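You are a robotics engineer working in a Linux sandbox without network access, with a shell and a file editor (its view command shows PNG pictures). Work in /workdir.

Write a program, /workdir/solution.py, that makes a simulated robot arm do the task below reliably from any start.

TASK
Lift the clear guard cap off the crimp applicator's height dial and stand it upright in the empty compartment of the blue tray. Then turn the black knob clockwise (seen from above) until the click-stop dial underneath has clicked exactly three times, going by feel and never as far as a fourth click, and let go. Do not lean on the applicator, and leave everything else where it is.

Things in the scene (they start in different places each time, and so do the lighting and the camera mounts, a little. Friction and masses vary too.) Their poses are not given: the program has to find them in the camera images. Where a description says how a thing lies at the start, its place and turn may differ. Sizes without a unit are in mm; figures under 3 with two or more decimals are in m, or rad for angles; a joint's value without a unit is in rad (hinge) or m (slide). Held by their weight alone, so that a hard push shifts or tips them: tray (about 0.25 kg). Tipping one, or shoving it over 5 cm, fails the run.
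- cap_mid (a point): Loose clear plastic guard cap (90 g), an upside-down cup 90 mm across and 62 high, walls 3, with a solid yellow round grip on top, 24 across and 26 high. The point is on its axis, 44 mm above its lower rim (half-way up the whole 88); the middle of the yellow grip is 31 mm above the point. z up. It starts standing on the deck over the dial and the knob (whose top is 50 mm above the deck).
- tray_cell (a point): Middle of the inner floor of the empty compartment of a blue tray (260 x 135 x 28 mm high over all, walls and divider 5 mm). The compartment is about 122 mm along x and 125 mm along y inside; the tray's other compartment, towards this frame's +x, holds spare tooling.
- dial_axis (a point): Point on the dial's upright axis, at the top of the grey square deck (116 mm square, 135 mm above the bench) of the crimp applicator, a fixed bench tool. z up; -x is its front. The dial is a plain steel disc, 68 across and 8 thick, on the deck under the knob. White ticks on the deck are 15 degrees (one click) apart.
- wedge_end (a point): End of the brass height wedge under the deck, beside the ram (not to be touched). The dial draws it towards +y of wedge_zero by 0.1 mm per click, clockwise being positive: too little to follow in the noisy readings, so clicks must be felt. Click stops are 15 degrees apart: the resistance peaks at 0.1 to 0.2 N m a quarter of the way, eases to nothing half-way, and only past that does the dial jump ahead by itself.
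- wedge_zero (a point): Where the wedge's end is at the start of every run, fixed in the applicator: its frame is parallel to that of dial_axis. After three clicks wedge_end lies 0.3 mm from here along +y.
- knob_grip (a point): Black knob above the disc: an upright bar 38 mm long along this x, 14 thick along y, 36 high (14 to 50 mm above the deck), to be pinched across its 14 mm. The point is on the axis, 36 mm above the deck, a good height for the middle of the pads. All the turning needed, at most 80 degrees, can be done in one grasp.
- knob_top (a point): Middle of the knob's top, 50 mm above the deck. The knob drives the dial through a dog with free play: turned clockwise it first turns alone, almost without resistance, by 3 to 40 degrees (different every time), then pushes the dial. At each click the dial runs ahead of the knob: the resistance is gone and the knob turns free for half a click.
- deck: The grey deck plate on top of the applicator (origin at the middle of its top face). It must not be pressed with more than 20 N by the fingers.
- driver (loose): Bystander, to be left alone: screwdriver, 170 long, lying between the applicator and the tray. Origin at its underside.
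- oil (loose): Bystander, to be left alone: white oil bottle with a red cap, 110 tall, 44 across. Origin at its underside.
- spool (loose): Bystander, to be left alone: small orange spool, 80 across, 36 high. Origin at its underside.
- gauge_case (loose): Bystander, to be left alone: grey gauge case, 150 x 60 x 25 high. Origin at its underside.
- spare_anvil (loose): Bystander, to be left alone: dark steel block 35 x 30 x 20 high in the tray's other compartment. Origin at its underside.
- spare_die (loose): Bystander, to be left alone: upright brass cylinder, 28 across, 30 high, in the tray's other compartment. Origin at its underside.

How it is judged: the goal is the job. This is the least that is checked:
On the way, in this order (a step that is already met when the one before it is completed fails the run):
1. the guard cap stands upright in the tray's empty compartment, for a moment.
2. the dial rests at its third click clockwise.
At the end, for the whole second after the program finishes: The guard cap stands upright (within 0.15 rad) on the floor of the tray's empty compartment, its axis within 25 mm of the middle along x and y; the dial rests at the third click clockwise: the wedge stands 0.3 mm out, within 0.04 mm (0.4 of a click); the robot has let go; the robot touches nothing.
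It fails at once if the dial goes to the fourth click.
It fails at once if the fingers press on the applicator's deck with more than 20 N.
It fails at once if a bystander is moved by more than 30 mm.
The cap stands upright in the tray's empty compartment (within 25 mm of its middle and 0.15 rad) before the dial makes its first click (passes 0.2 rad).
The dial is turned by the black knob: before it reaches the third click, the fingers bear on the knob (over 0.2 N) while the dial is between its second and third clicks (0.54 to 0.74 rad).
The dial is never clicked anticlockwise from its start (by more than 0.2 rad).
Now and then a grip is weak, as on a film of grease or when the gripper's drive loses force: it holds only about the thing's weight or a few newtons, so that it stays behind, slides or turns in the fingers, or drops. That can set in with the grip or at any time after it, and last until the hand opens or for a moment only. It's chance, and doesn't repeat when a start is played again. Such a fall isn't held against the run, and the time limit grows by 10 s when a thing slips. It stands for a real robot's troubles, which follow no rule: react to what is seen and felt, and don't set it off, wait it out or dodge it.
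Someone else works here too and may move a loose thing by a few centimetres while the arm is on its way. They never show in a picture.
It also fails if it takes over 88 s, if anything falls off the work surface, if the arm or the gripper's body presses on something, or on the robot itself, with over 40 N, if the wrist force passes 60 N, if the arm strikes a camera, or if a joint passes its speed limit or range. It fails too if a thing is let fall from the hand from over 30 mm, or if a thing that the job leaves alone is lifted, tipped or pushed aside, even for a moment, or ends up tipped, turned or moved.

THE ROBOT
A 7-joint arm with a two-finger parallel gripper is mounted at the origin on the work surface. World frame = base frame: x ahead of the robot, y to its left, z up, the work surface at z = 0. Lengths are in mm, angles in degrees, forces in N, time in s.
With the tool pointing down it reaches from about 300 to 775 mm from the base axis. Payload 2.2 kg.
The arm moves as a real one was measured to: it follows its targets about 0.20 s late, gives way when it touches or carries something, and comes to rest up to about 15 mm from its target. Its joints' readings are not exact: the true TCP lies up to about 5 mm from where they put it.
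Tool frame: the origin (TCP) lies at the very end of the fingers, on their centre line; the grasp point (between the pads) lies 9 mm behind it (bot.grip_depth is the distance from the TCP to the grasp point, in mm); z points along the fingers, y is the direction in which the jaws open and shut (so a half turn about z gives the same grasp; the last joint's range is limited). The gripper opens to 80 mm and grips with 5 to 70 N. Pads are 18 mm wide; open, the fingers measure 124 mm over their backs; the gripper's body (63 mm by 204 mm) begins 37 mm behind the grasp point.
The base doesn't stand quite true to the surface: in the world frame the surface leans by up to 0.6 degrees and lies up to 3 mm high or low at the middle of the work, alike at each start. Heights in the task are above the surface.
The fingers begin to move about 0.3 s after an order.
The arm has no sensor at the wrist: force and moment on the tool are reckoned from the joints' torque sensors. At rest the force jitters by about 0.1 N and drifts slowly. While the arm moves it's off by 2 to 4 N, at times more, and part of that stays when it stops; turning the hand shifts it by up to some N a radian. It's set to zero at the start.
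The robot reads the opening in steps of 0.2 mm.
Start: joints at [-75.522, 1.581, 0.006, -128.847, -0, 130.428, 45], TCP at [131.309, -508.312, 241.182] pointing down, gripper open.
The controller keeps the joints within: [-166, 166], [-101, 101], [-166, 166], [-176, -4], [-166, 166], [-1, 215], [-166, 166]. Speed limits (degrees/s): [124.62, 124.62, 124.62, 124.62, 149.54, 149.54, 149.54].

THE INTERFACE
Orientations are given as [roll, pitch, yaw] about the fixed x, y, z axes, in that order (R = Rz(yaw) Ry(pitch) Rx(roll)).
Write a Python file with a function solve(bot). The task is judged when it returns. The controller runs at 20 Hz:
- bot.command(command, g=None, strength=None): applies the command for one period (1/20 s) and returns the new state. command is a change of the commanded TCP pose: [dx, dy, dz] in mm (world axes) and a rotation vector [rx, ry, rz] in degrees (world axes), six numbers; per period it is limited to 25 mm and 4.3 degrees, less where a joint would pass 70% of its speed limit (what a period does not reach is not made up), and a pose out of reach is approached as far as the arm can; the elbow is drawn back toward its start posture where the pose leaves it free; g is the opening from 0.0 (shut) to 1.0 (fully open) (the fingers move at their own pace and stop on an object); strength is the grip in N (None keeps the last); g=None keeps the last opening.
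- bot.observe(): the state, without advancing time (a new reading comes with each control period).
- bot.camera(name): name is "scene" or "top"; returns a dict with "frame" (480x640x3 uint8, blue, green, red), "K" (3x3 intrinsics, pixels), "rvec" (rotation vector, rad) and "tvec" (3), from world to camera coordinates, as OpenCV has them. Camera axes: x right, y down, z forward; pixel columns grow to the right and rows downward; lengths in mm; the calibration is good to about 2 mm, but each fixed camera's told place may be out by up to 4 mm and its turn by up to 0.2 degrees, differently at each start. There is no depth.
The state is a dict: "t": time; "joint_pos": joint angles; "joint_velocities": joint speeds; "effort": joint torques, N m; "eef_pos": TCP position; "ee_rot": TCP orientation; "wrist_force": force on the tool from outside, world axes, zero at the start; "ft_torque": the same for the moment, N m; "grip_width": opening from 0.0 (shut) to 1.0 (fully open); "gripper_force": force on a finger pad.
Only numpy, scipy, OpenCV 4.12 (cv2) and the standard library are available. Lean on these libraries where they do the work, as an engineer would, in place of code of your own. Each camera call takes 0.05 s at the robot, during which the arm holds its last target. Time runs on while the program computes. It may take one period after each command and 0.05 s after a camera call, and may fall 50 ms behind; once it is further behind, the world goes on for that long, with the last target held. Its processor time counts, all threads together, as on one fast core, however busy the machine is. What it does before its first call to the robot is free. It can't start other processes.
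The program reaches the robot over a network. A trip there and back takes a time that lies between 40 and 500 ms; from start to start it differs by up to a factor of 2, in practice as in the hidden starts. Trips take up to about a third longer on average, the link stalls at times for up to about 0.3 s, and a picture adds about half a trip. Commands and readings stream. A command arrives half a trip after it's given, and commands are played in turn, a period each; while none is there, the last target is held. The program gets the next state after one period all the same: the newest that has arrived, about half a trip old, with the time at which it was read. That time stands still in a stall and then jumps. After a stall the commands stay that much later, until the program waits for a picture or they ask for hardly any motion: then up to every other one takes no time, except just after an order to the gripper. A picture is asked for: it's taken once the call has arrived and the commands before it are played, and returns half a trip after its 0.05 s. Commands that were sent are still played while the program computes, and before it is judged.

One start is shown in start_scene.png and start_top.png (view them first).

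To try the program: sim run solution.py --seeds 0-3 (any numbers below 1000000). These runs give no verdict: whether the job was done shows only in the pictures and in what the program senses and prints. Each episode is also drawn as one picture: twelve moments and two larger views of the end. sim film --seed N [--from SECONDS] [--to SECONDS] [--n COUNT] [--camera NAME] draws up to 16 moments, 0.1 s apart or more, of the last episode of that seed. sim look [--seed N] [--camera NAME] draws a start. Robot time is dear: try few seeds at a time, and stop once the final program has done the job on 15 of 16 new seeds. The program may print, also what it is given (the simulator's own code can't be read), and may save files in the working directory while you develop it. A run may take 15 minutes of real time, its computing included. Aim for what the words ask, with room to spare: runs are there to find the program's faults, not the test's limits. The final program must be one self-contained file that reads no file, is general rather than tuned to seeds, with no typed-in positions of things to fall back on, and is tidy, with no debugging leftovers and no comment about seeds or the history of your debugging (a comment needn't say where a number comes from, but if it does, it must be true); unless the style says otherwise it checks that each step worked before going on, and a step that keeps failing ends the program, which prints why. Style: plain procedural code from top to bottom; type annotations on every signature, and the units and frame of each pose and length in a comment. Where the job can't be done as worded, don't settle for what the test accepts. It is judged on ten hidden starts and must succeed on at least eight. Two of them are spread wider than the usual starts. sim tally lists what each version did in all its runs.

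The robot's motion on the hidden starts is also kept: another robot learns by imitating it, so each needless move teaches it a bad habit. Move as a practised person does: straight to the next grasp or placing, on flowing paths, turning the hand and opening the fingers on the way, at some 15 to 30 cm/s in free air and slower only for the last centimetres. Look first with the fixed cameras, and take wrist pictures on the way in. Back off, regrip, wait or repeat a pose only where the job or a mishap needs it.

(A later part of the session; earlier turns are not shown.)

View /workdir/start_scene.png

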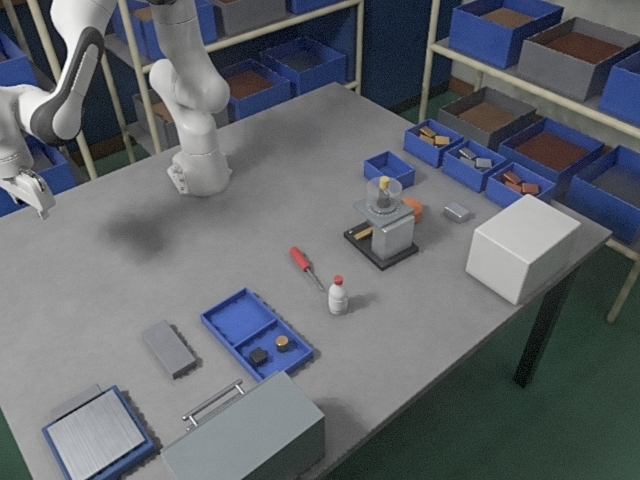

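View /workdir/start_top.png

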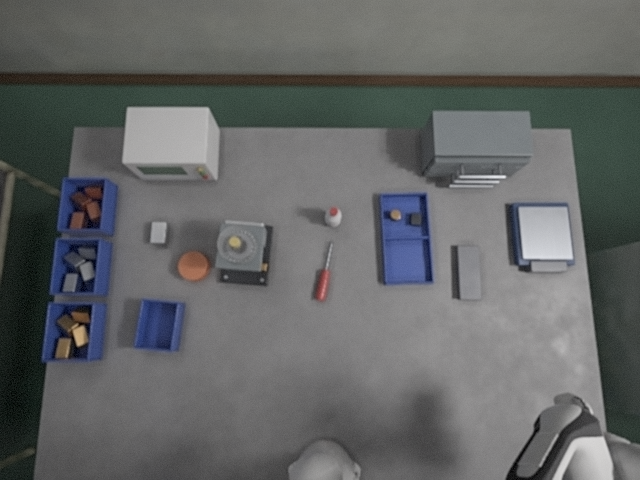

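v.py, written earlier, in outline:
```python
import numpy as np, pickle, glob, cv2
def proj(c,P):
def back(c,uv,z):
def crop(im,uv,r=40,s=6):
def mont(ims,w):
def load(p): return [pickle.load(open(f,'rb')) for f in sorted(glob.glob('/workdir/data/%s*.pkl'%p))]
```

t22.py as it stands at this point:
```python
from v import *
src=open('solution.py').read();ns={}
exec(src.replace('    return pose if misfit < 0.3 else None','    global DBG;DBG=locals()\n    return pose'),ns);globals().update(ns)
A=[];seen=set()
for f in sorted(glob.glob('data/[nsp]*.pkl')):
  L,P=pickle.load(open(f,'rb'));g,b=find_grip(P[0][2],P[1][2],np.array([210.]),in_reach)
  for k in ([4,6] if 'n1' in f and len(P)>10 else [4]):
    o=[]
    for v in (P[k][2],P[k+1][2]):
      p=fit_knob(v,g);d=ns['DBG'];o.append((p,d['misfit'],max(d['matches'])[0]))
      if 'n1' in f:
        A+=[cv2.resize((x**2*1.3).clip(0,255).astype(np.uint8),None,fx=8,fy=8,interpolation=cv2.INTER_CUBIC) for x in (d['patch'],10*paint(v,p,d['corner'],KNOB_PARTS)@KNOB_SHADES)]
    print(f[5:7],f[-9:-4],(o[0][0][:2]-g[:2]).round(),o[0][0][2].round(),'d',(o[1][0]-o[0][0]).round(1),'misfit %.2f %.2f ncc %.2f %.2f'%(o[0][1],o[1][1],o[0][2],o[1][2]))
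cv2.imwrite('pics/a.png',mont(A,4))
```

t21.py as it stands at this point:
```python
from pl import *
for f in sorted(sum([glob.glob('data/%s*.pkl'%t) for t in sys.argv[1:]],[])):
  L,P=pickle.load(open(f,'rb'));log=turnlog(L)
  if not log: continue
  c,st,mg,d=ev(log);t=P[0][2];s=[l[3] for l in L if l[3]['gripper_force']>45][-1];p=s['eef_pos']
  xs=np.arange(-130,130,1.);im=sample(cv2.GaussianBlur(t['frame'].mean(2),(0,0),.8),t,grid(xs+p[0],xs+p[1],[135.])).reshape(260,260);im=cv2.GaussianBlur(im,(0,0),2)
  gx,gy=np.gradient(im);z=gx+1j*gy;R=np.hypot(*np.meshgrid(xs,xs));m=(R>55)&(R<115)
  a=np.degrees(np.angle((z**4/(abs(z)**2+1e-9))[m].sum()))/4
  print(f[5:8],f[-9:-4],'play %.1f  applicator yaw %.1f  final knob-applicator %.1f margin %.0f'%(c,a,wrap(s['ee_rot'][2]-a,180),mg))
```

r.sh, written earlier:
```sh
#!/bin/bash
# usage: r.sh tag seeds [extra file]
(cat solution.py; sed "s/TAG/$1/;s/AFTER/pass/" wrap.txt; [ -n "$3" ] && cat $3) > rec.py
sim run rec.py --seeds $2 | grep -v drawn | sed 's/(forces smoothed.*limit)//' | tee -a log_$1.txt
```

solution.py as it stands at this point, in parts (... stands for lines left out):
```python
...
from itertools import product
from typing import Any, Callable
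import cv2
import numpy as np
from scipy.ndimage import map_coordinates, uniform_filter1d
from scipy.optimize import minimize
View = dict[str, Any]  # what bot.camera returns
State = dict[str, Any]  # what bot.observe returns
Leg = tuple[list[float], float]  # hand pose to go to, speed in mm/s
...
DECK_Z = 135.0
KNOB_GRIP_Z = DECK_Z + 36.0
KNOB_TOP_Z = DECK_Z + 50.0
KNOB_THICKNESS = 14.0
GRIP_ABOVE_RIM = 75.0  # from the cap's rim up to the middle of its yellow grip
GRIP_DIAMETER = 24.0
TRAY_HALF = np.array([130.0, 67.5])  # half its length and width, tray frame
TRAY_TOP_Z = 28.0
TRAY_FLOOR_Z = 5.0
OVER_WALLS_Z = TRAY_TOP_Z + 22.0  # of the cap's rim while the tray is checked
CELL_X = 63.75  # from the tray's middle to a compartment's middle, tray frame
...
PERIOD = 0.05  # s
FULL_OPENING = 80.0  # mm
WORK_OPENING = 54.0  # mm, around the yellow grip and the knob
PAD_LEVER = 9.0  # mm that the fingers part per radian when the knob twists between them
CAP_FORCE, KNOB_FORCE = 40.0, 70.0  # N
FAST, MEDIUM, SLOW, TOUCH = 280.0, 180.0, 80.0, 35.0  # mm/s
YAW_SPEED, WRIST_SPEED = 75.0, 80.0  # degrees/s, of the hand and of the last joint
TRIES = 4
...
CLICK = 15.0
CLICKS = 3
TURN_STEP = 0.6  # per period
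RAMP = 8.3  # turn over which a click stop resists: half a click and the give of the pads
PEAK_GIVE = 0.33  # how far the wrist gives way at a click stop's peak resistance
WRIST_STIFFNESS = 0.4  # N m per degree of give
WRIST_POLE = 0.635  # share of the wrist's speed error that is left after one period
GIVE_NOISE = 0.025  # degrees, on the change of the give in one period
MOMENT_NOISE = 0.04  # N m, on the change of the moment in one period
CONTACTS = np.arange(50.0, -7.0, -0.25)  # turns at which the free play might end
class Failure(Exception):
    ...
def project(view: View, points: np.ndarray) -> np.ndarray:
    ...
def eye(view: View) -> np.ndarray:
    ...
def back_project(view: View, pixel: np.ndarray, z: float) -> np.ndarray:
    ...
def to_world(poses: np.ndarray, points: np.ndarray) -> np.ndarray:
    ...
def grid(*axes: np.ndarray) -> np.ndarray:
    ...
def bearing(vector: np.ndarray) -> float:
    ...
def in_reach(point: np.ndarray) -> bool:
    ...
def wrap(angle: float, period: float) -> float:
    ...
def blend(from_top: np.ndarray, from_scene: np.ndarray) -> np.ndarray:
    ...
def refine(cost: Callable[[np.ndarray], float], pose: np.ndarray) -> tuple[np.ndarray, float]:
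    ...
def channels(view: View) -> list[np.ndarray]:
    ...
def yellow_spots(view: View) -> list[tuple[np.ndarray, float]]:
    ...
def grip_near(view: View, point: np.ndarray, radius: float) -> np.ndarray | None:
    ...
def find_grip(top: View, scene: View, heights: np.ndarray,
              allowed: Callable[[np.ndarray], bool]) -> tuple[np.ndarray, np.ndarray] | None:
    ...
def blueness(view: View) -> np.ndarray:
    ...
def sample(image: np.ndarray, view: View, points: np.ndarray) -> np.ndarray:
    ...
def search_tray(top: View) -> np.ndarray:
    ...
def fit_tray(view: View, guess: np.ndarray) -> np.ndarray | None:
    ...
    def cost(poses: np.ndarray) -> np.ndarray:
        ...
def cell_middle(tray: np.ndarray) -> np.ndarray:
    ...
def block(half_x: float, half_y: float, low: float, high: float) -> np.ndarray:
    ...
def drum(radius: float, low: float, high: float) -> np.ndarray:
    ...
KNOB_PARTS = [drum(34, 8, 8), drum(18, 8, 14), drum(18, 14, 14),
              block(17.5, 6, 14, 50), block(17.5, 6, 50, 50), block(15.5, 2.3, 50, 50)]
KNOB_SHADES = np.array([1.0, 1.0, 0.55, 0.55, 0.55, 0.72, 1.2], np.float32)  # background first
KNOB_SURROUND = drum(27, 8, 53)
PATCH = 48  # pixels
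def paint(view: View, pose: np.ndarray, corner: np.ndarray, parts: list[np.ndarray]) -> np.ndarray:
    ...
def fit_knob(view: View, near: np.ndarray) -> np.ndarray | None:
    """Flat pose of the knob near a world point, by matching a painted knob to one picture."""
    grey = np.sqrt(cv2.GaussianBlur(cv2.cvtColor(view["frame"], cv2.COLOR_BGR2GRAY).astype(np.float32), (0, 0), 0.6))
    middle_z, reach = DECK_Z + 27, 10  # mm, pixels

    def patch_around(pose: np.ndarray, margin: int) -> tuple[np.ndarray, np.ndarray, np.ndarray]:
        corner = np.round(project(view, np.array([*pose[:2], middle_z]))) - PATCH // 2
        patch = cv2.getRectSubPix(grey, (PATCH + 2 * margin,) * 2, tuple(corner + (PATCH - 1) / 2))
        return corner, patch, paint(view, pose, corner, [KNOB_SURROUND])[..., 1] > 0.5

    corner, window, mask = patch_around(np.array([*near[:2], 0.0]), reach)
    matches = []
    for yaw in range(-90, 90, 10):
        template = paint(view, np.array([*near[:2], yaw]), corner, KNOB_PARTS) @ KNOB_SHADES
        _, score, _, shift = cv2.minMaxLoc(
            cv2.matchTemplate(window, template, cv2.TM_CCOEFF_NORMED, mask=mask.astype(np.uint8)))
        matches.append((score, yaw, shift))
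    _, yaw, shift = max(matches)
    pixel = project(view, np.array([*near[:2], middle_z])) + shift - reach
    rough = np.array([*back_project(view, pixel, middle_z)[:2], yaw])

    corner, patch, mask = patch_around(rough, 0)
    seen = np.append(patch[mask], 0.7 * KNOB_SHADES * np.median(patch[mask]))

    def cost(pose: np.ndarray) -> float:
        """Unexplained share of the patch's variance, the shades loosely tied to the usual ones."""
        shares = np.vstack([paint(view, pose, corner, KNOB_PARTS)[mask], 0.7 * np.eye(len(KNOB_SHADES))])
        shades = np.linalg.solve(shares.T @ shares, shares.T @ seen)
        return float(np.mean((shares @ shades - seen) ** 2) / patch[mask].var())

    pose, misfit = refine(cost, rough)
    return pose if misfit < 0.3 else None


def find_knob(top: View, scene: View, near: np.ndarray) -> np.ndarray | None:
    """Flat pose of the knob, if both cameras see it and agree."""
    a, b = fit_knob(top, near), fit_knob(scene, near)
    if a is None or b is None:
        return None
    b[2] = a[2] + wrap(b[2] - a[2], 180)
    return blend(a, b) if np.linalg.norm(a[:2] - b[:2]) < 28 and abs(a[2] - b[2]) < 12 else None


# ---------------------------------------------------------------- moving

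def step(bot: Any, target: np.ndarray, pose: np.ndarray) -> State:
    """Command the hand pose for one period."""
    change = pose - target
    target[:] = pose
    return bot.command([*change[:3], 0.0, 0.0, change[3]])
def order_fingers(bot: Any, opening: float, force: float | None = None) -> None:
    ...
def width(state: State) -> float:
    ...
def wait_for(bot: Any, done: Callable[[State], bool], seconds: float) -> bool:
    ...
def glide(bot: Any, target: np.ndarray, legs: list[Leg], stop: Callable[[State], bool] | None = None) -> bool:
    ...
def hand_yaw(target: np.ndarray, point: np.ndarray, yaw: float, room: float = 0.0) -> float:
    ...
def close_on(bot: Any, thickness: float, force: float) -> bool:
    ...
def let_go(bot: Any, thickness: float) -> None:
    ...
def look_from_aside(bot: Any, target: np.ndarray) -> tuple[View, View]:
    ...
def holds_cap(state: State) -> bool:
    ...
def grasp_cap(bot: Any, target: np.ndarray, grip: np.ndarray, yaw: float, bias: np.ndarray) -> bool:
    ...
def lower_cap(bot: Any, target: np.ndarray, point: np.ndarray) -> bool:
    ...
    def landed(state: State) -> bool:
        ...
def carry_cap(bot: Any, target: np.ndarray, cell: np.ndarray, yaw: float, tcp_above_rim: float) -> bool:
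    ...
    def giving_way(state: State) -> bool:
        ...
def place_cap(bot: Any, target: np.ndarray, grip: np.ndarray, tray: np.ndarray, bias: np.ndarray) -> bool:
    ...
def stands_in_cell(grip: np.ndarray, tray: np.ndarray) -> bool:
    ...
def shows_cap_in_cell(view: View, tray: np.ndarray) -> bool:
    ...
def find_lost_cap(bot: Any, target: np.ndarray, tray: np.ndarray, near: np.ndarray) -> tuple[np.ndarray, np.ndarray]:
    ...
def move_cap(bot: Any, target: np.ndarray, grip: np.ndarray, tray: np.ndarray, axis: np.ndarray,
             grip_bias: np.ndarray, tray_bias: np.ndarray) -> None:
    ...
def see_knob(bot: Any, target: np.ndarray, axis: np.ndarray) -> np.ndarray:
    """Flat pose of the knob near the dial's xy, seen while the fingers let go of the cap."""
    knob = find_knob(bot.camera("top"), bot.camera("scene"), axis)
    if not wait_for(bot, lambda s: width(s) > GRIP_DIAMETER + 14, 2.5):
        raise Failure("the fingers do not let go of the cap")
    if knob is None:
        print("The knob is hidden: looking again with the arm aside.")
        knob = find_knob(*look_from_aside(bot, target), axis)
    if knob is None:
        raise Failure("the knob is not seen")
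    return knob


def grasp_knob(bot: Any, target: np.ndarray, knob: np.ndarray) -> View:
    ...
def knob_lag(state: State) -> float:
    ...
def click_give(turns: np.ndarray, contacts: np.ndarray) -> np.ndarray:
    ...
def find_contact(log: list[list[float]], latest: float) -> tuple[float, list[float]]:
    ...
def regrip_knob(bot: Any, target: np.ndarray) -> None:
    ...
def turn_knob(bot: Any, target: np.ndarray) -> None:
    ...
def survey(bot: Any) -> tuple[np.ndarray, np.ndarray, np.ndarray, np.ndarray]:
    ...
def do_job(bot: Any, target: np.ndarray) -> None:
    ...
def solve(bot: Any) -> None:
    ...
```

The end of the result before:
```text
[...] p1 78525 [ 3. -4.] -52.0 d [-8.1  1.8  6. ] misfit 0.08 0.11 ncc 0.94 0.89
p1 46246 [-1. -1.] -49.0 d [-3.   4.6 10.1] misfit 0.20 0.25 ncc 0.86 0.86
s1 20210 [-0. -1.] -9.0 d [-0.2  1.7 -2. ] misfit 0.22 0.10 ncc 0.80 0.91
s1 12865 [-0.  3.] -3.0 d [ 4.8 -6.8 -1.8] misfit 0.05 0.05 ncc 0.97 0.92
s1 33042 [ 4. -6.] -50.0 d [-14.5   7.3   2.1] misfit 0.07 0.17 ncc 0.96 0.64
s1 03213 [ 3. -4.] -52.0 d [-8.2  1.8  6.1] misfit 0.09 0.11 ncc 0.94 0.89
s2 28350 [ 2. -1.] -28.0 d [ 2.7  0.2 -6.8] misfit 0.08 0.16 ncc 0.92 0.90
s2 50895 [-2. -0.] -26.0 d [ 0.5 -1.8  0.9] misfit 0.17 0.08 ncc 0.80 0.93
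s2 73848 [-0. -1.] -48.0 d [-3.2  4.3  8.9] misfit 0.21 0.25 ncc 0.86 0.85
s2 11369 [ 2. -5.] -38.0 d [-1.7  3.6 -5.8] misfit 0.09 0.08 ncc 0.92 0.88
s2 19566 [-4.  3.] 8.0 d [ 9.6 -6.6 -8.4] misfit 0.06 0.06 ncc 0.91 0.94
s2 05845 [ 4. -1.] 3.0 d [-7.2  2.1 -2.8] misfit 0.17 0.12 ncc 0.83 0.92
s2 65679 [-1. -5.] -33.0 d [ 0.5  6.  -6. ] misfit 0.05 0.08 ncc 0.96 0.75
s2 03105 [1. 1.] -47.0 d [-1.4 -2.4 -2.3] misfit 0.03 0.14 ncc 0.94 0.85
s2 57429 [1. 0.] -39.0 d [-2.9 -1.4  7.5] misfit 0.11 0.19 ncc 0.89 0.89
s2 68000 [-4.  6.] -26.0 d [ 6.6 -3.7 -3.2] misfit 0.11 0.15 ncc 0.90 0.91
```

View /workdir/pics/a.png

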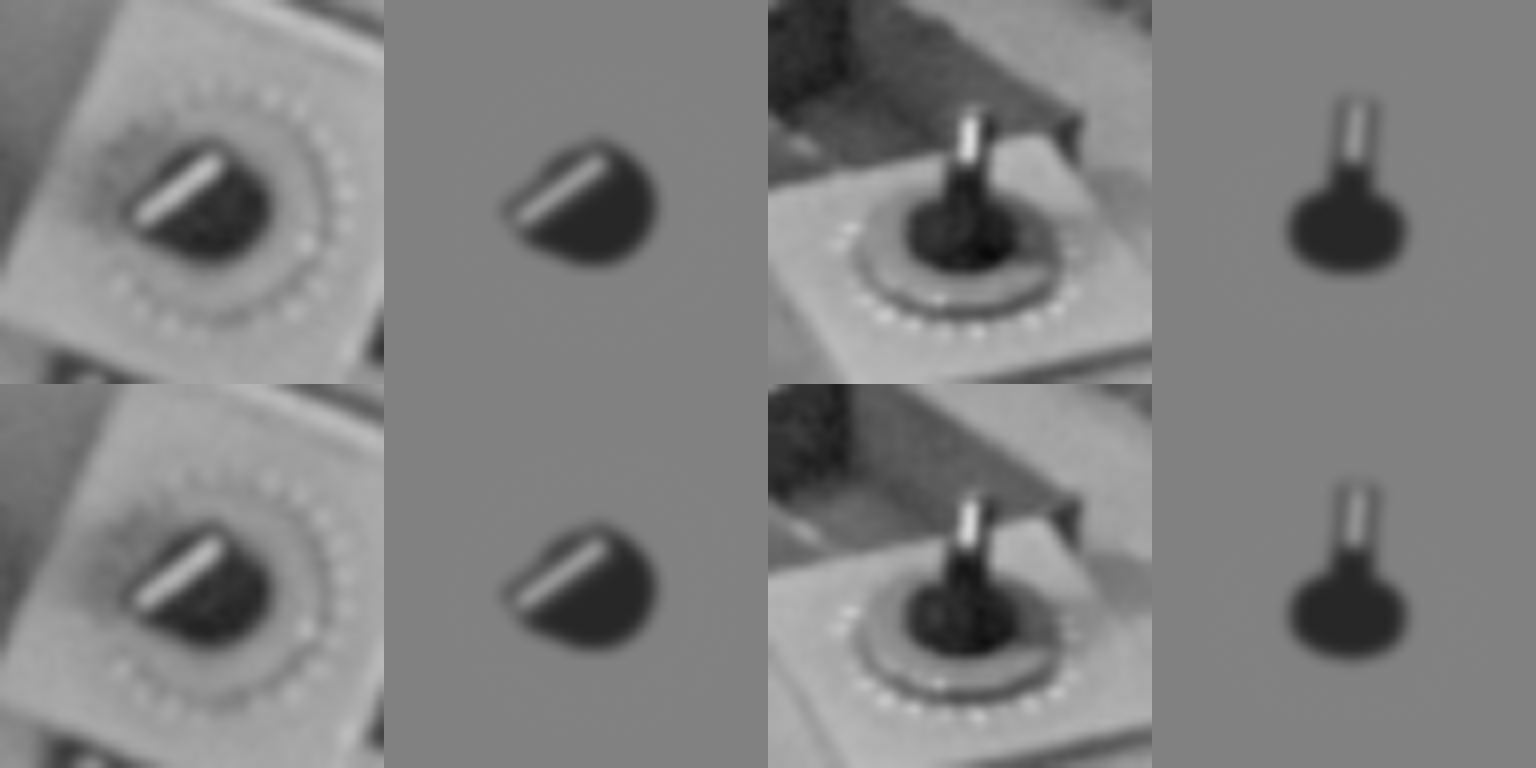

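```bash
cd /workdir; cat > t23.py <<'E'
from v import *
src=open('solution.py').read();ns={}
exec(src.replace('    return pose if misfit < 0.3 else None','    return misfit'),ns);globals().update(ns)
rng=np.random.default_rng(0);o=[]
for L,P in load('k')+load('a1')+load('p1')+load('b1'):
  g,b=find_grip(P[0][2],P[1][2],np.array([210.]),in_reach)
  for k in range(6):
    o.append(fit_knob(P[-2][2],g*[1-.07*k,1-.07*k,1]+[0,rng.normal()*30*(k>0),0]))
print(np.sort(o).round(2))
E
python3 t23.py 2>&1 | tail
```

```text
[ 0.12  0.12  0.15  0.17  0.18  0.18  0.19  0.2   0.21  0.21  0.21  0.22
  0.22  0.22  0.23  0.23  0.23  0.24  0.24  0.24  0.24  0.26  0.27  0.27
  0.27  0.29  0.3   0.32  0.32  0.32  0.33  0.34  0.35  0.38  0.38  0.41
  0.42  0.43  0.44  0.47  0.48  0.5   0.51  0.52  0.52  0.52  0.53  0.54
  0.54  0.54  0.55  0.56  0.56  0.58  0.59  0.59  0.6   0.61  0.62  0.62
  0.62  0.63  0.63  0.65  0.68  0.7   0.7   0.7   0.71  0.71  0.78  0.79
  0.8   0.8   0.9   0.91  0.95  1.11  1.3   1.46  1.65  2.47 20.66 29.48]
```

```bash
cd /workdir; python3 - <<'E'
s=open('solution.py').read()
def rep(a,b):
    global s
    assert s.count(a)==1,a
    s=s.replace(a,b)
rep('return pose if misfit < 0.3 else None','return pose if misfit < 0.55 and np.linalg.norm(pose[:2] - near[:2]) < 25 else None')
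rep('''    b[2] = a[2] + wrap(b[2] - a[2], 180)
    return blend(a, b) if np.linalg.norm(a[:2] - b[:2]) < 28 and abs(a[2] - b[2]) < 12 else None''','''    turned = wrap(b[2] - a[2], 180)
    if np.linalg.norm(a[:2] - b[:2]) > 28 or abs(turned) > 16:
        return None
    return np.array([*blend(a, b)[:2], a[2] + 0.25 * turned])  # the slanted view tells the yaw less well''')
rep('''        print("The knob is hidden: looking again with the arm aside.")
        knob = find_knob(*look_from_aside(bot, target), axis)
''','''        print("The cameras do not agree on the knob: looking again with the arm aside.")
        top, scene = look_from_aside(bot, target)
        knob = find_knob(top, scene, axis)
        if knob is None:
            knob = fit_knob(top, axis)  # nothing can be hiding it from above now
''')
rep('Flat pose of the knob near a world point, by','Flat pose of the knob near a world xy, by')
rep('"""Flat pose of the knob, if both cameras see it and agree."""','"""Flat pose of the knob near a world xy, if both cameras see it and agree."""')
open('solution.py','w').write(s)
E
python3 - <<'E'
from v import *
from solution import *
for L,P in load('n1')+load('s')+load('p1'):
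  g,b=find_grip(P[0][2],P[1][2],np.array([210.]),in_reach);print(find_knob(P[4][2],P[5][2],g[:2]).round(1),end=' ')
E
echo; sim run solution.py --seeds 200-207 | sed 's/(forces smoothed.*limit)//' | tee final2.txt
```

```text
[535.2 301.6 -51.8] [ 553.9 -123.8   -9.7] [ 615.3 -172.7   -3.8] [521.6 207.2 -49.5] [576.5 145.2 -50.3] [642.5 263.4 -30.1] [ 576.8 -265.8  -25.5] [530.2 -88.7 -45.8] [657.5 121.6 -39.5] [591.4 337.9   5.5] [ 641.9 -269.3    1.9] [514.8 168.  -34.7] [472.1 186.5 -47.1] [ 499.6 -112.6  -37.2] [ 458.6 -141.7  -26.4] [576.5 145.2 -50.3] [530.1 -88.8 -46.7] 
seed 200: ran (25.58 s, 0.31 s of it while the program computed)
  peaks : {'wrist_N': 8.95, 'joint_speed': 0.41}
  printed:
    The cameras do not agree on the knob: looking again with the arm aside.
    Free play 10.5 degrees; strengths of the clicks [1.22 1.07 1.2 ].
    Done: the cap is in the tray and the dial has clicked three times.
seed 201: ran (24.77 s, 0.16 s of it while the program computed)
  peaks : {'wrist_N': 7.6, 'joint_speed': 0.43}
  printed:
    Free play 22.8 degrees; strengths of the clicks [0.96 0.96 1.  ].
    Done: the cap is in the tray and the dial has clicked three times.
seed 202: ran (22.62 s, 0.19 s of it while the program computed)
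  peaks : {'wrist_N': 7.59, 'joint_speed': 0.36}
  printed:
    Free play 3.2 degrees; strengths of the clicks [1.18 1.18 1.13].
    Done: the cap is in the tray and the dial has clicked three times.
seed 203: ran (21.9 s, 0.18 s of it while the program computed)
  peaks : {'wrist_N': 8.91, 'joint_speed': 0.53}
  printed:
    Free play 17.8 degrees; strengths of the clicks [0.96 0.93 0.94].
    Done: the cap is in the tray and the dial has clicked three times.
seed 204: ran (22.37 s, 0.15 s of it while the program computed)
  peaks : {'wrist_N': 7.52, 'joint_speed': 0.41}
  printed:
    Free play 8.8 degrees; strengths of the clicks [1.1  1.09 1.09].
    Done: the cap is in the tray and the dial has clicked three times.
seed 205: ran (22.74 s, 0.12 s of it while the program computed)
  peaks : {'wrist_N': 10.23, 'joint_speed': 0.4}
  printed:
    Free play 17.8 degrees; strengths of the clicks [1.14 1.11 1.15].
    Done: the cap is in the tray and the dial has clicked three times.
seed 206: ran (23.82 s, 0.15 s of it while the program computed)
  peaks : {'wrist_N': 5.15, 'joint_speed': 0.42}
  printed:
    Free play 21.8 degrees; strengths of the clicks [0.82 0.88 0.96].
    Done: the cap is in the tray and the dial has clicked three times.
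seed 207: ran (21.49 s, 0.22 s of it while the program computed)
  peaks : {'wrist_N': 8.11, 'joint_speed': 0.45}
  printed:
    Free play 7.8 degrees; strengths of the clicks [1.32 1.22 1.12].
    Done: the cap is in the tray and the dial has clicked three times.
seed 200 drawn, picture: /workdir/pics/film_67_200.png
seed 201 drawn, picture: /workdir/pics/film_67_201.png
seed 202 drawn, picture: /workdir/pics/film_67_202.png
seed 203 drawn, picture: /workdir/pics/film_67_203.png
seed 204 drawn, picture: /workdir/pics/film_67_204.png
seed 205 drawn, picture: /workdir/pics/film_67_205.png
seed 206 drawn, picture: /workdir/pics/film_67_206.png
seed 207 drawn, picture: /workdir/pics/film_67_207.png
8 run
```

```bash
cd /workdir; rm data/n1*; ./r.sh n1 200; sed -i "s/    return pose if misfit < 0.3 else None/    return pose if misfit < 0.55 and np.linalg.norm(pose[:2] - near[:2]) < 25 else None/; s/data\/\[nsp\]/data\/n/" t22.py; python3 t22.py; python3 t21.py n1
```

View /workdir/pics/a.png

```text
seed 200: ran (26.08 s, 0.52 s of it while the program computed)
  peaks : {'wrist_N': 8.83, 'joint_speed': 0.41}
  printed:
    The cameras do not agree on the knob: looking again with the arm aside.
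    Free play 11.2 degrees; strengths of the clicks [1.09 1.17 1.16].
    Done: the cap is in the tray and the dial has clicked three times.
    n1_1799224109468190922.pkl
1 run
n1 90922 [ 0. -2.] -52.0 d [ 25.4 -15.9  69. ] misfit 0.17 0.41 ncc 0.82 0.68
n1 90922 [ 0. -2.] -52.0 d [ 24.5 -15.7  84.4] misfit 0.17 0.36 ncc 0.82 0.68
n1_ 90922 play 10.2  applicator yaw -19.8  final knob-applicator -84.3 margin 10
```

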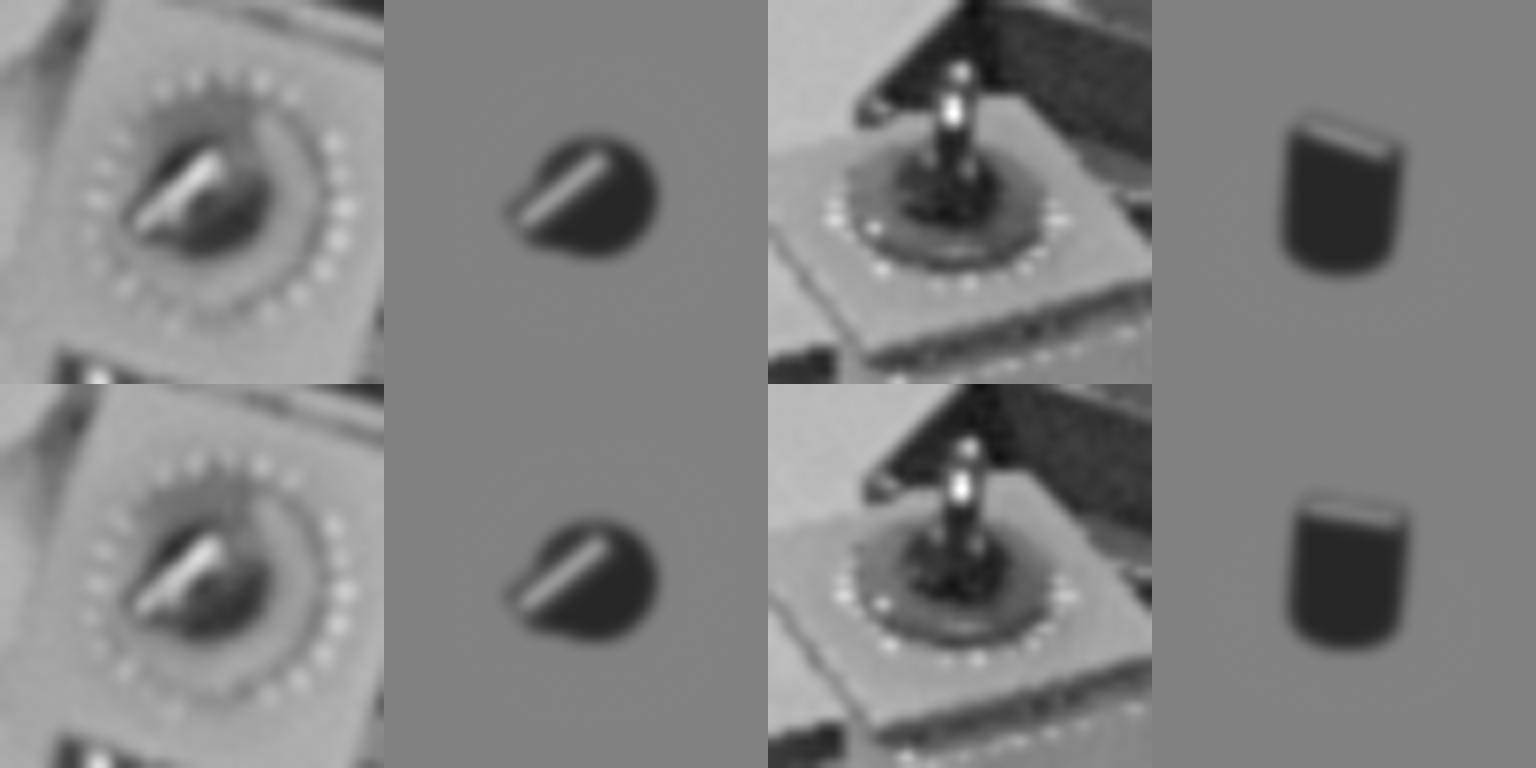

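```bash
cd /workdir; python3 - <<'E'
s=open('solution.py').read()
def rep(a,b):
    global s
    assert s.count(a)==1,a
    s=s.replace(a,b)
i=s.index('def find_knob');j=s.index('# ---------------------------------------------------------------- moving')
s=s[:i]+'''def find_knob(top: View, scene: View, axis: np.ndarray, radius: float) -> np.ndarray | None:
    """Flat pose of the knob near the world xy at which the cap stood.

    Dark things behind the knob can mislead the scene camera. Without its agreement, the top
    camera's fit counts only within the radius (mm) of that xy.
    """
    a, b = fit_knob(top, axis), fit_knob(scene, axis)
    if a is None:
        return None
    if b is not None and np.linalg.norm(a[:2] - b[:2]) < 22 and abs(wrap(b[2] - a[2], 180)) < 14:
        yaw = a[2] + 0.25 * wrap(b[2] - a[2], 180)  # the slanted view tells the yaw less well
        return np.array([*blend(a, b)[:2], yaw])
    return a if np.linalg.norm(a[:2] - axis) < radius else None


'''+s[j:]
rep('return pose if misfit < 0.55 and np.linalg.norm(pose[:2] - near[:2]) < 25 else None','return pose if misfit < 0.5 else None')
rep('bot.camera("scene"), axis)','bot.camera("scene"), axis, 12.0)')
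rep('''        print("The cameras do not agree on the knob: looking again with the arm aside.")
        top, scene = look_from_aside(bot, target)
        knob = find_knob(top, scene, axis)
        if knob is None:
            knob = fit_knob(top, axis)  # nothing can be hiding it from above now
''','''        print("The knob may be hidden: looking again with the arm aside.")
        knob = find_knob(*look_from_aside(bot, target), axis, 25.0)
''')
open('solution.py','w').write(s)
E
python3 - <<'E'
from v import *
from solution import *
for L,P in load('n1')+load('s')+load('p1'):
  g,b=find_grip(P[0][2],P[1][2],np.array([210.]),in_reach);print(find_knob(P[4][2],P[5][2],g[:2],12).round(1),end=' ')
E
echo; sim run solution.py --seeds 300-307 | sed 's/(forces smoothed.*limit)//' | tee final3.txt
```

```text
[463.2 321.  -51.6] [ 553.9 -123.8   -9.7] [ 615.3 -172.7   -3.8] [521.6 207.2 -49.5] [576.5 145.2 -50.3] [642.5 263.4 -30.1] [ 576.8 -265.8  -25.5] [530.2 -88.7 -45.8] [657.5 121.6 -39.5] [591.4 337.9   5.5] [ 641.9 -269.3    1.9] [514.8 168.  -34.7] [472.1 186.5 -47.1] [ 499.6 -112.6  -37.2] [ 458.6 -141.7  -26.4] [576.5 145.2 -50.3] [530.1 -88.8 -46.7] 
seed 300: ran (20.27 s, 0.14 s of it while the program computed)
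  peaks : {'wrist_N': 8.67, 'joint_speed': 0.43}
  printed:
    Free play 11.2 degrees; strengths of the clicks [1.01 1.01 1.04].
    Done: the cap is in the tray and the dial has clicked three times.
seed 301: ran (20.37 s, 0.11 s of it while the program computed)
  peaks : {'wrist_N': 6.45, 'joint_speed': 0.3}
  printed:
    Free play 12.2 degrees; strengths of the clicks [0.95 0.95 0.92].
    Done: the cap is in the tray and the dial has clicked three times.
seed 302: ran (21.52 s, 0.17 s of it while the program computed)
  peaks : {'wrist_N': 6.44, 'joint_speed': 0.5}
  printed:
    Free play 17.2 degrees; strengths of the clicks [1.18 1.15 1.15].
    Done: the cap is in the tray and the dial has clicked three times.
seed 303: ran (22.23 s, 0.17 s of it while the program computed)
  peaks : {'wrist_N': 5.71, 'joint_speed': 0.55}
  printed:
    Free play 11.2 degrees; strengths of the clicks [1.25 1.25 1.23].
    Done: the cap is in the tray and the dial has clicked three times.
seed 304: ran (24.0 s, 0.14 s of it while the program computed)
  peaks : {'wrist_N': 8.48, 'joint_speed': 0.42}
  printed:
    Free play 35.8 degrees; strengths of the clicks [0.87 0.9  0.94].
    Done: the cap is in the tray and the dial has clicked three times.
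seed 305: ran (22.09 s, 0.16 s of it while the program computed)
  peaks : {'wrist_N': 6.86, 'joint_speed': 0.3}
  printed:
    Free play 34.0 degrees; strengths of the clicks [1.26 1.25 1.31].
    Done: the cap is in the tray and the dial has clicked three times.
seed 306: ran (22.71 s, 0.14 s of it while the program computed)
  peaks : {'wrist_N': 6.49, 'joint_speed': 0.21}
  printed:
    Free play 34.2 degrees; strengths of the clicks [1.16 1.14 1.14].
    Done: the cap is in the tray and the dial has clicked three times.
seed 307: ran (23.62 s, 0.14 s of it while the program computed)
  peaks : {'wrist_N': 8.88, 'joint_speed': 0.36}
  printed:
    Free play 2.0 degrees; strengths of the clicks [0.82 0.92 0.92].
    Done: the cap is in the tray and the dial has clicked three times.
seed 300 drawn, picture: /workdir/pics/film_76_300.png
seed 301 drawn, picture: /workdir/pics/film_76_301.png
seed 302 drawn, picture: /workdir/pics/film_76_302.png
seed 303 drawn, picture: /workdir/pics/film_76_303.png
seed 304 drawn, picture: /workdir/pics/film_76_304.png
seed 305 drawn, picture: /workdir/pics/film_76_305.png
seed 306 drawn, picture: /workdir/pics/film_76_306.png
seed 307 drawn, picture: /workdir/pics/film_76_307.png
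8 run
```

```bash
cd /workdir; sim run solution.py --seeds 308-315 | sed 's/(forces smoothed.*limit)//' | tee final4.txt; python3 -c "
from v import *
cv2.imwrite('pics/a.png',mont([cv2.imread(sorted(glob.glob('pics/film_*_%d.png'%s))[-1])[735:1075,40:580] for s in range(300,316)],4))"; sim tally | tail -4
```

View /workdir/pics/a.png

```text
seed 308: ran (21.42 s, 0.15 s of it while the program computed)
  peaks : {'wrist_N': 6.08, 'joint_speed': 0.51}
  printed:
    Free play 24.8 degrees; strengths of the clicks [1.08 1.04 1.04].
    Done: the cap is in the tray and the dial has clicked three times.
seed 309: ran (25.88 s, 0.17 s of it while the program computed)
  peaks : {'wrist_N': 8.12, 'joint_speed': 0.45}
  printed:
    The grip on the cap has weakened: setting it back to grip again.
    Free play 19.5 degrees; strengths of the clicks [1.17 1.2  1.21].
    Done: the cap is in the tray and the dial has clicked three times.
seed 310: ran (26.58 s, 0.15 s of it while the program computed)
  peaks : {'wrist_N': 4.95, 'joint_speed': 0.4}
  printed:
    The grip on the cap has weakened: setting it back to grip again.
    Free play 32.5 degrees; strengths of the clicks [1.34 1.4  1.29].
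    Done: the cap is in the tray and the dial has clicked three times.
seed 311: ran (20.53 s, 0.12 s of it while the program computed)
  peaks : {'wrist_N': 11.12, 'joint_speed': 0.51}
  printed:
    Free play 5.0 degrees; strengths of the clicks [0.94 0.9  0.84].
    Done: the cap is in the tray and the dial has clicked three times.
seed 312: ran (24.36 s, 0.17 s of it while the program computed)
  peaks : {'wrist_N': 8.54, 'joint_speed': 0.39}
  printed:
    Free play 24.2 degrees; strengths of the clicks [0.96 0.87 0.95].
    Done: the cap is in the tray and the dial has clicked three times.
seed 313: ran (25.77 s, 0.06 s of it while the program computed)
  peaks : {'wrist_N': 8.91, 'joint_speed': 0.41}
  printed:
    Free play 36.2 degrees; strengths of the clicks [1.23 1.24 1.13].
    Done: the cap is in the tray and the dial has clicked three times.
seed 314: ran (23.71 s, 0.17 s of it while the program computed)
  peaks : {'wrist_N': 6.91, 'joint_speed': 0.23}
  printed:
    Free play 36.5 degrees; strengths of the clicks [0.99 1.02 1.07].
    Done: the cap is in the tray and the dial has clicked three times.
seed 315: ran (23.42 s, 0.14 s of it while the program computed)
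  peaks : {'wrist_N': 6.26, 'joint_speed': 0.45}
  printed:
    Free play 4.2 degrees; strengths of the clicks [1.29 1.28 1.28].
    Done: the cap is in the tray and the dial has clicked three times.
seed 308 drawn, picture: /workdir/pics/film_84_308.png
seed 309 drawn, picture: /workdir/pics/film_84_309.png
seed 310 drawn, picture: /workdir/pics/film_84_310.png
seed 311 drawn, picture: /workdir/pics/film_84_311.png
seed 312 drawn, picture: /workdir/pics/film_84_312.png
seed 313 drawn, picture: /workdir/pics/film_84_313.png
seed 314 drawn, picture: /workdir/pics/film_84_314.png
seed 315 drawn, picture: /workdir/pics/film_84_315.png
8 run
version 13, rec.py: 1 runs, on seeds 104; peak wrist force 7 N, highest fall 0 mm, largest shift of a thing to be left alone 0 mm
version 14, solution.py: 8 runs, on seeds 200-207; peak wrist force 10 N, highest fall 0 mm, largest shift of a thing to be left alone 0 mm
version 15, rec.py: 1 runs, on seeds 200; peak wrist force 9 N, highest fall 0 mm, largest shift of a thing to be left alone 0 mm
version 16, solution.py as it stands: 16 runs, on seeds 300-315; peak wrist force 11 N, highest fall 0 mm, largest shift of a thing to be left alone 0 mm
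```

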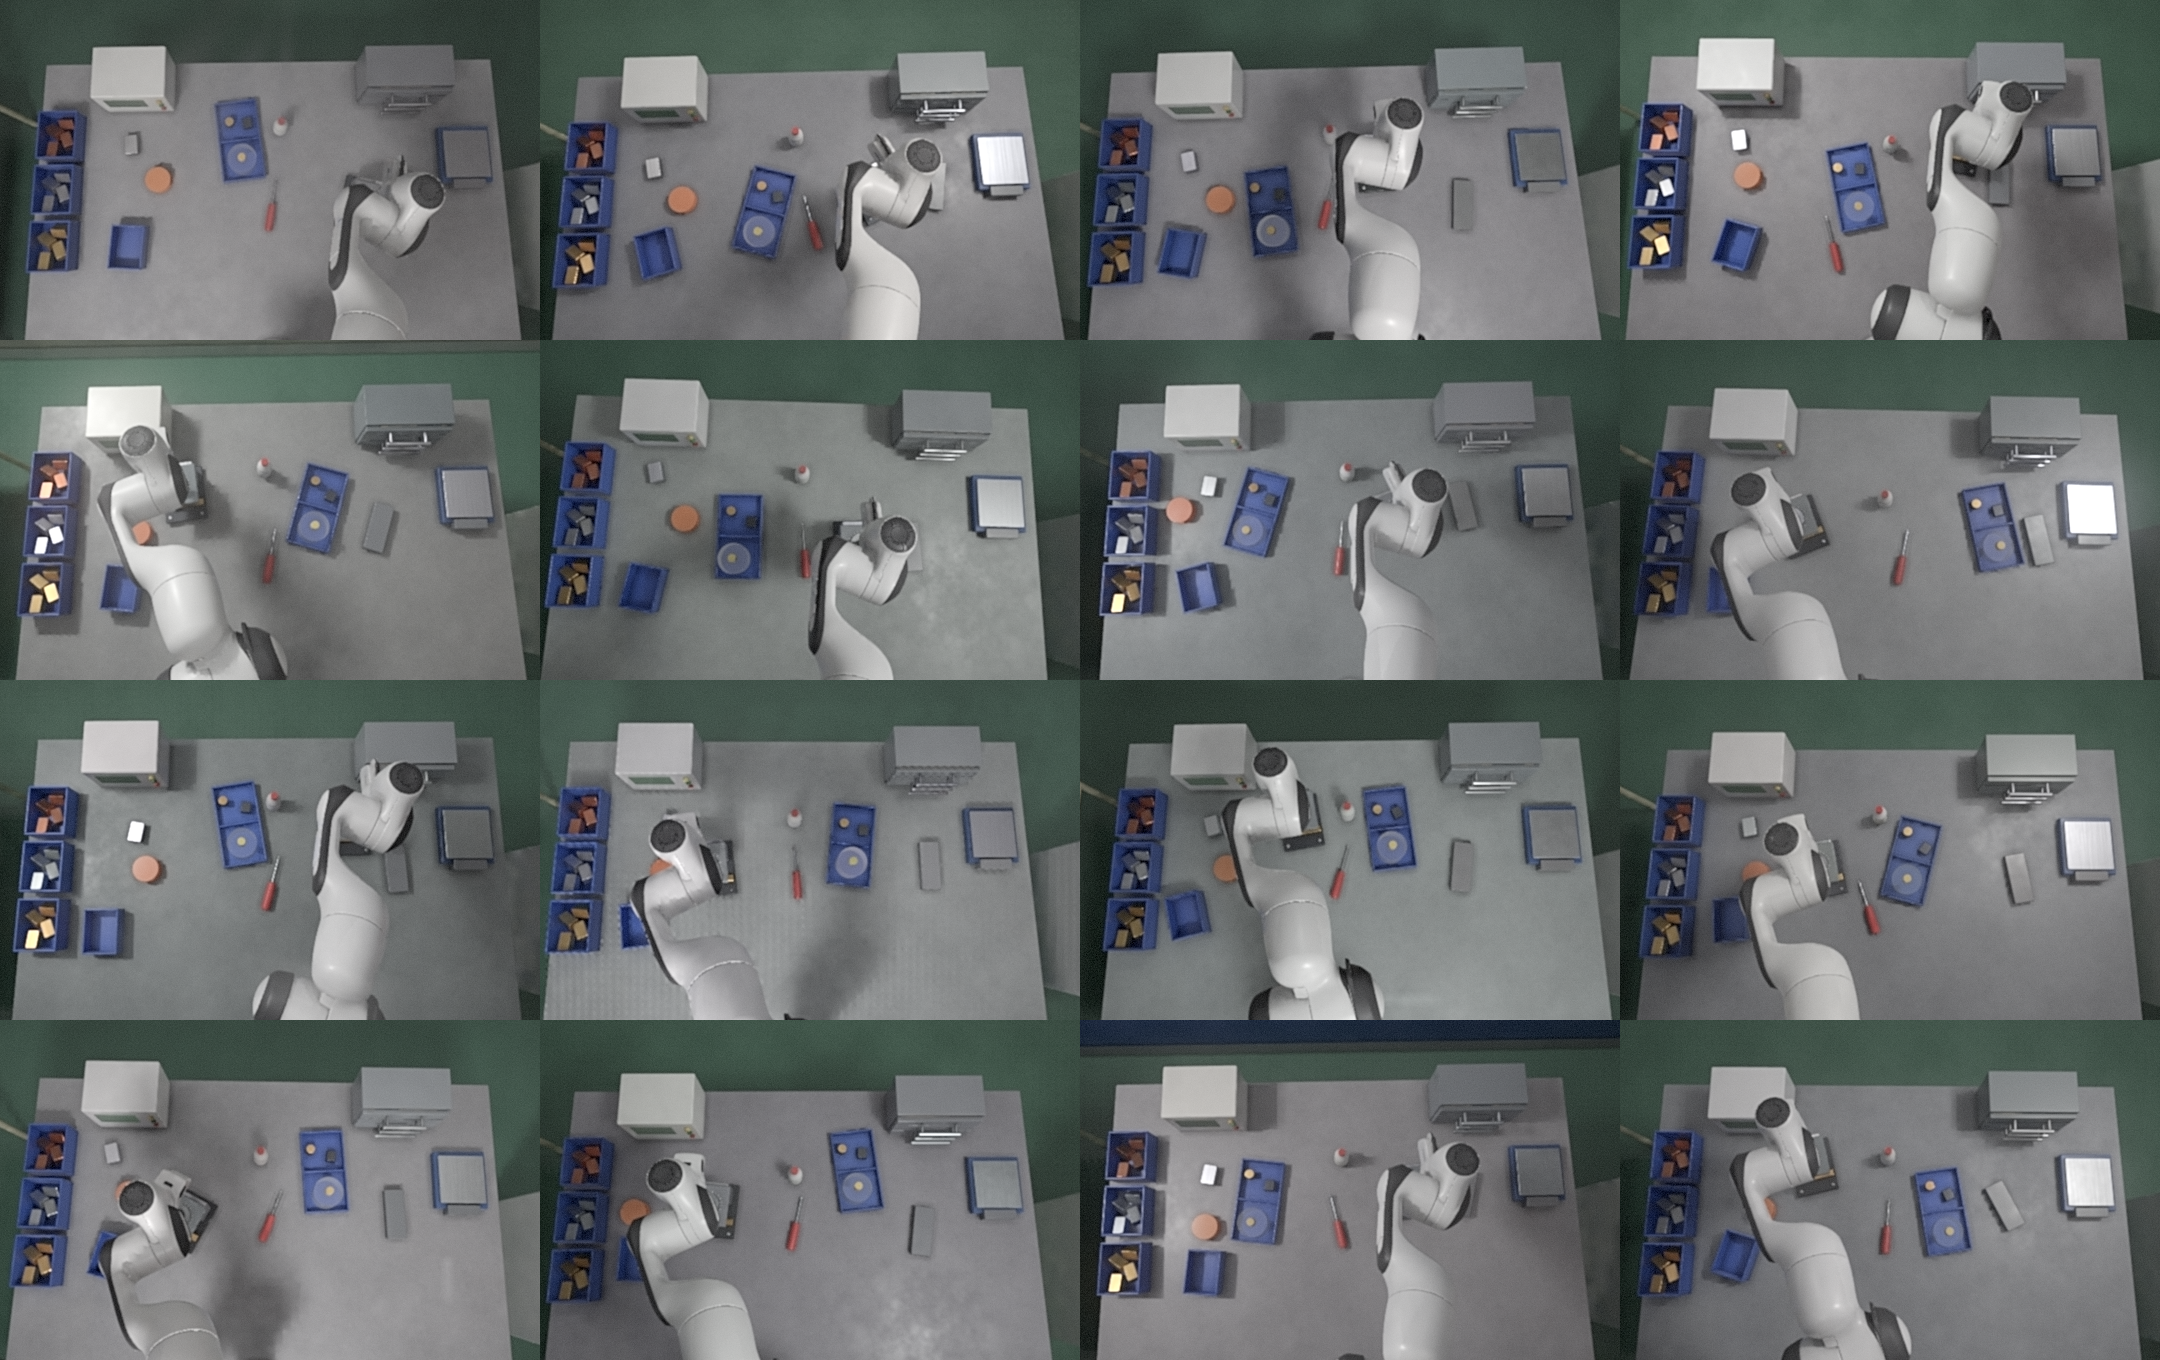

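```bash
cd /workdir; sim tally | cut -c1-200; grep -nE 'seed|debug|open\(|pickle' solution.py; awk 'length>120' solution.py; wc -l solution.py
```

```text
versions 1-4: 22 runs
version 5, rec.py: 10 runs, on seeds 4-13; peak wrist force 10 N, highest fall 0 mm, largest shift of a thing to be left alone 0 mm
version 6, rec.py: 3 runs, on seeds 6-7,9; peak wrist force 8 N, highest fall 0 mm, largest shift of a thing to be left alone 0 mm
version 7, rec.py: 4 runs, on seeds 0-3; peak wrist force 12 N, highest fall 144 mm, largest shift of a thing to be left alone 6 mm
version 8, rec.py: 4 runs, on seeds 1,3,7,12; peak wrist force 7 N, highest fall 0 mm, largest shift of a thing to be left alone 0 mm
version 9, rec.py: 3 runs, on seeds 0-1,7; peak wrist force 9 N, highest fall 0 mm, largest shift of a thing to be left alone 0 mm
version 10, rec.py: 2 runs, on seeds 2,7; peak wrist force 7 N, highest fall 0 mm, largest shift of a thing to be left alone 0 mm
version 11, rec.py: 2 runs, on seeds 1,4; peak wrist force 9 N, highest fall 0 mm, largest shift of a thing to be left alone 0 mm
version 12, solution.py: 8 runs, on seeds 100-107; peak wrist force 11 N, highest fall 0 mm, largest shift of a thing to be left alone 0 mm
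version 13, rec.py: 1 runs, on seeds 104; peak wrist force 7 N, highest fall 0 mm, largest shift of a thing to be left alone 0 mm
version 14, solution.py: 8 runs, on seeds 200-207; peak wrist force 10 N, highest fall 0 mm, largest shift of a thing to be left alone 0 mm
version 15, rec.py: 1 runs, on seeds 200; peak wrist force 9 N, highest fall 0 mm, largest shift of a thing to be left alone 0 mm
version 16, solution.py as it stands: 16 runs, on seeds 300-315; peak wrist force 11 N, highest fall 0 mm, largest shift of a thing to be left alone 0 mm
736 solution.py
```

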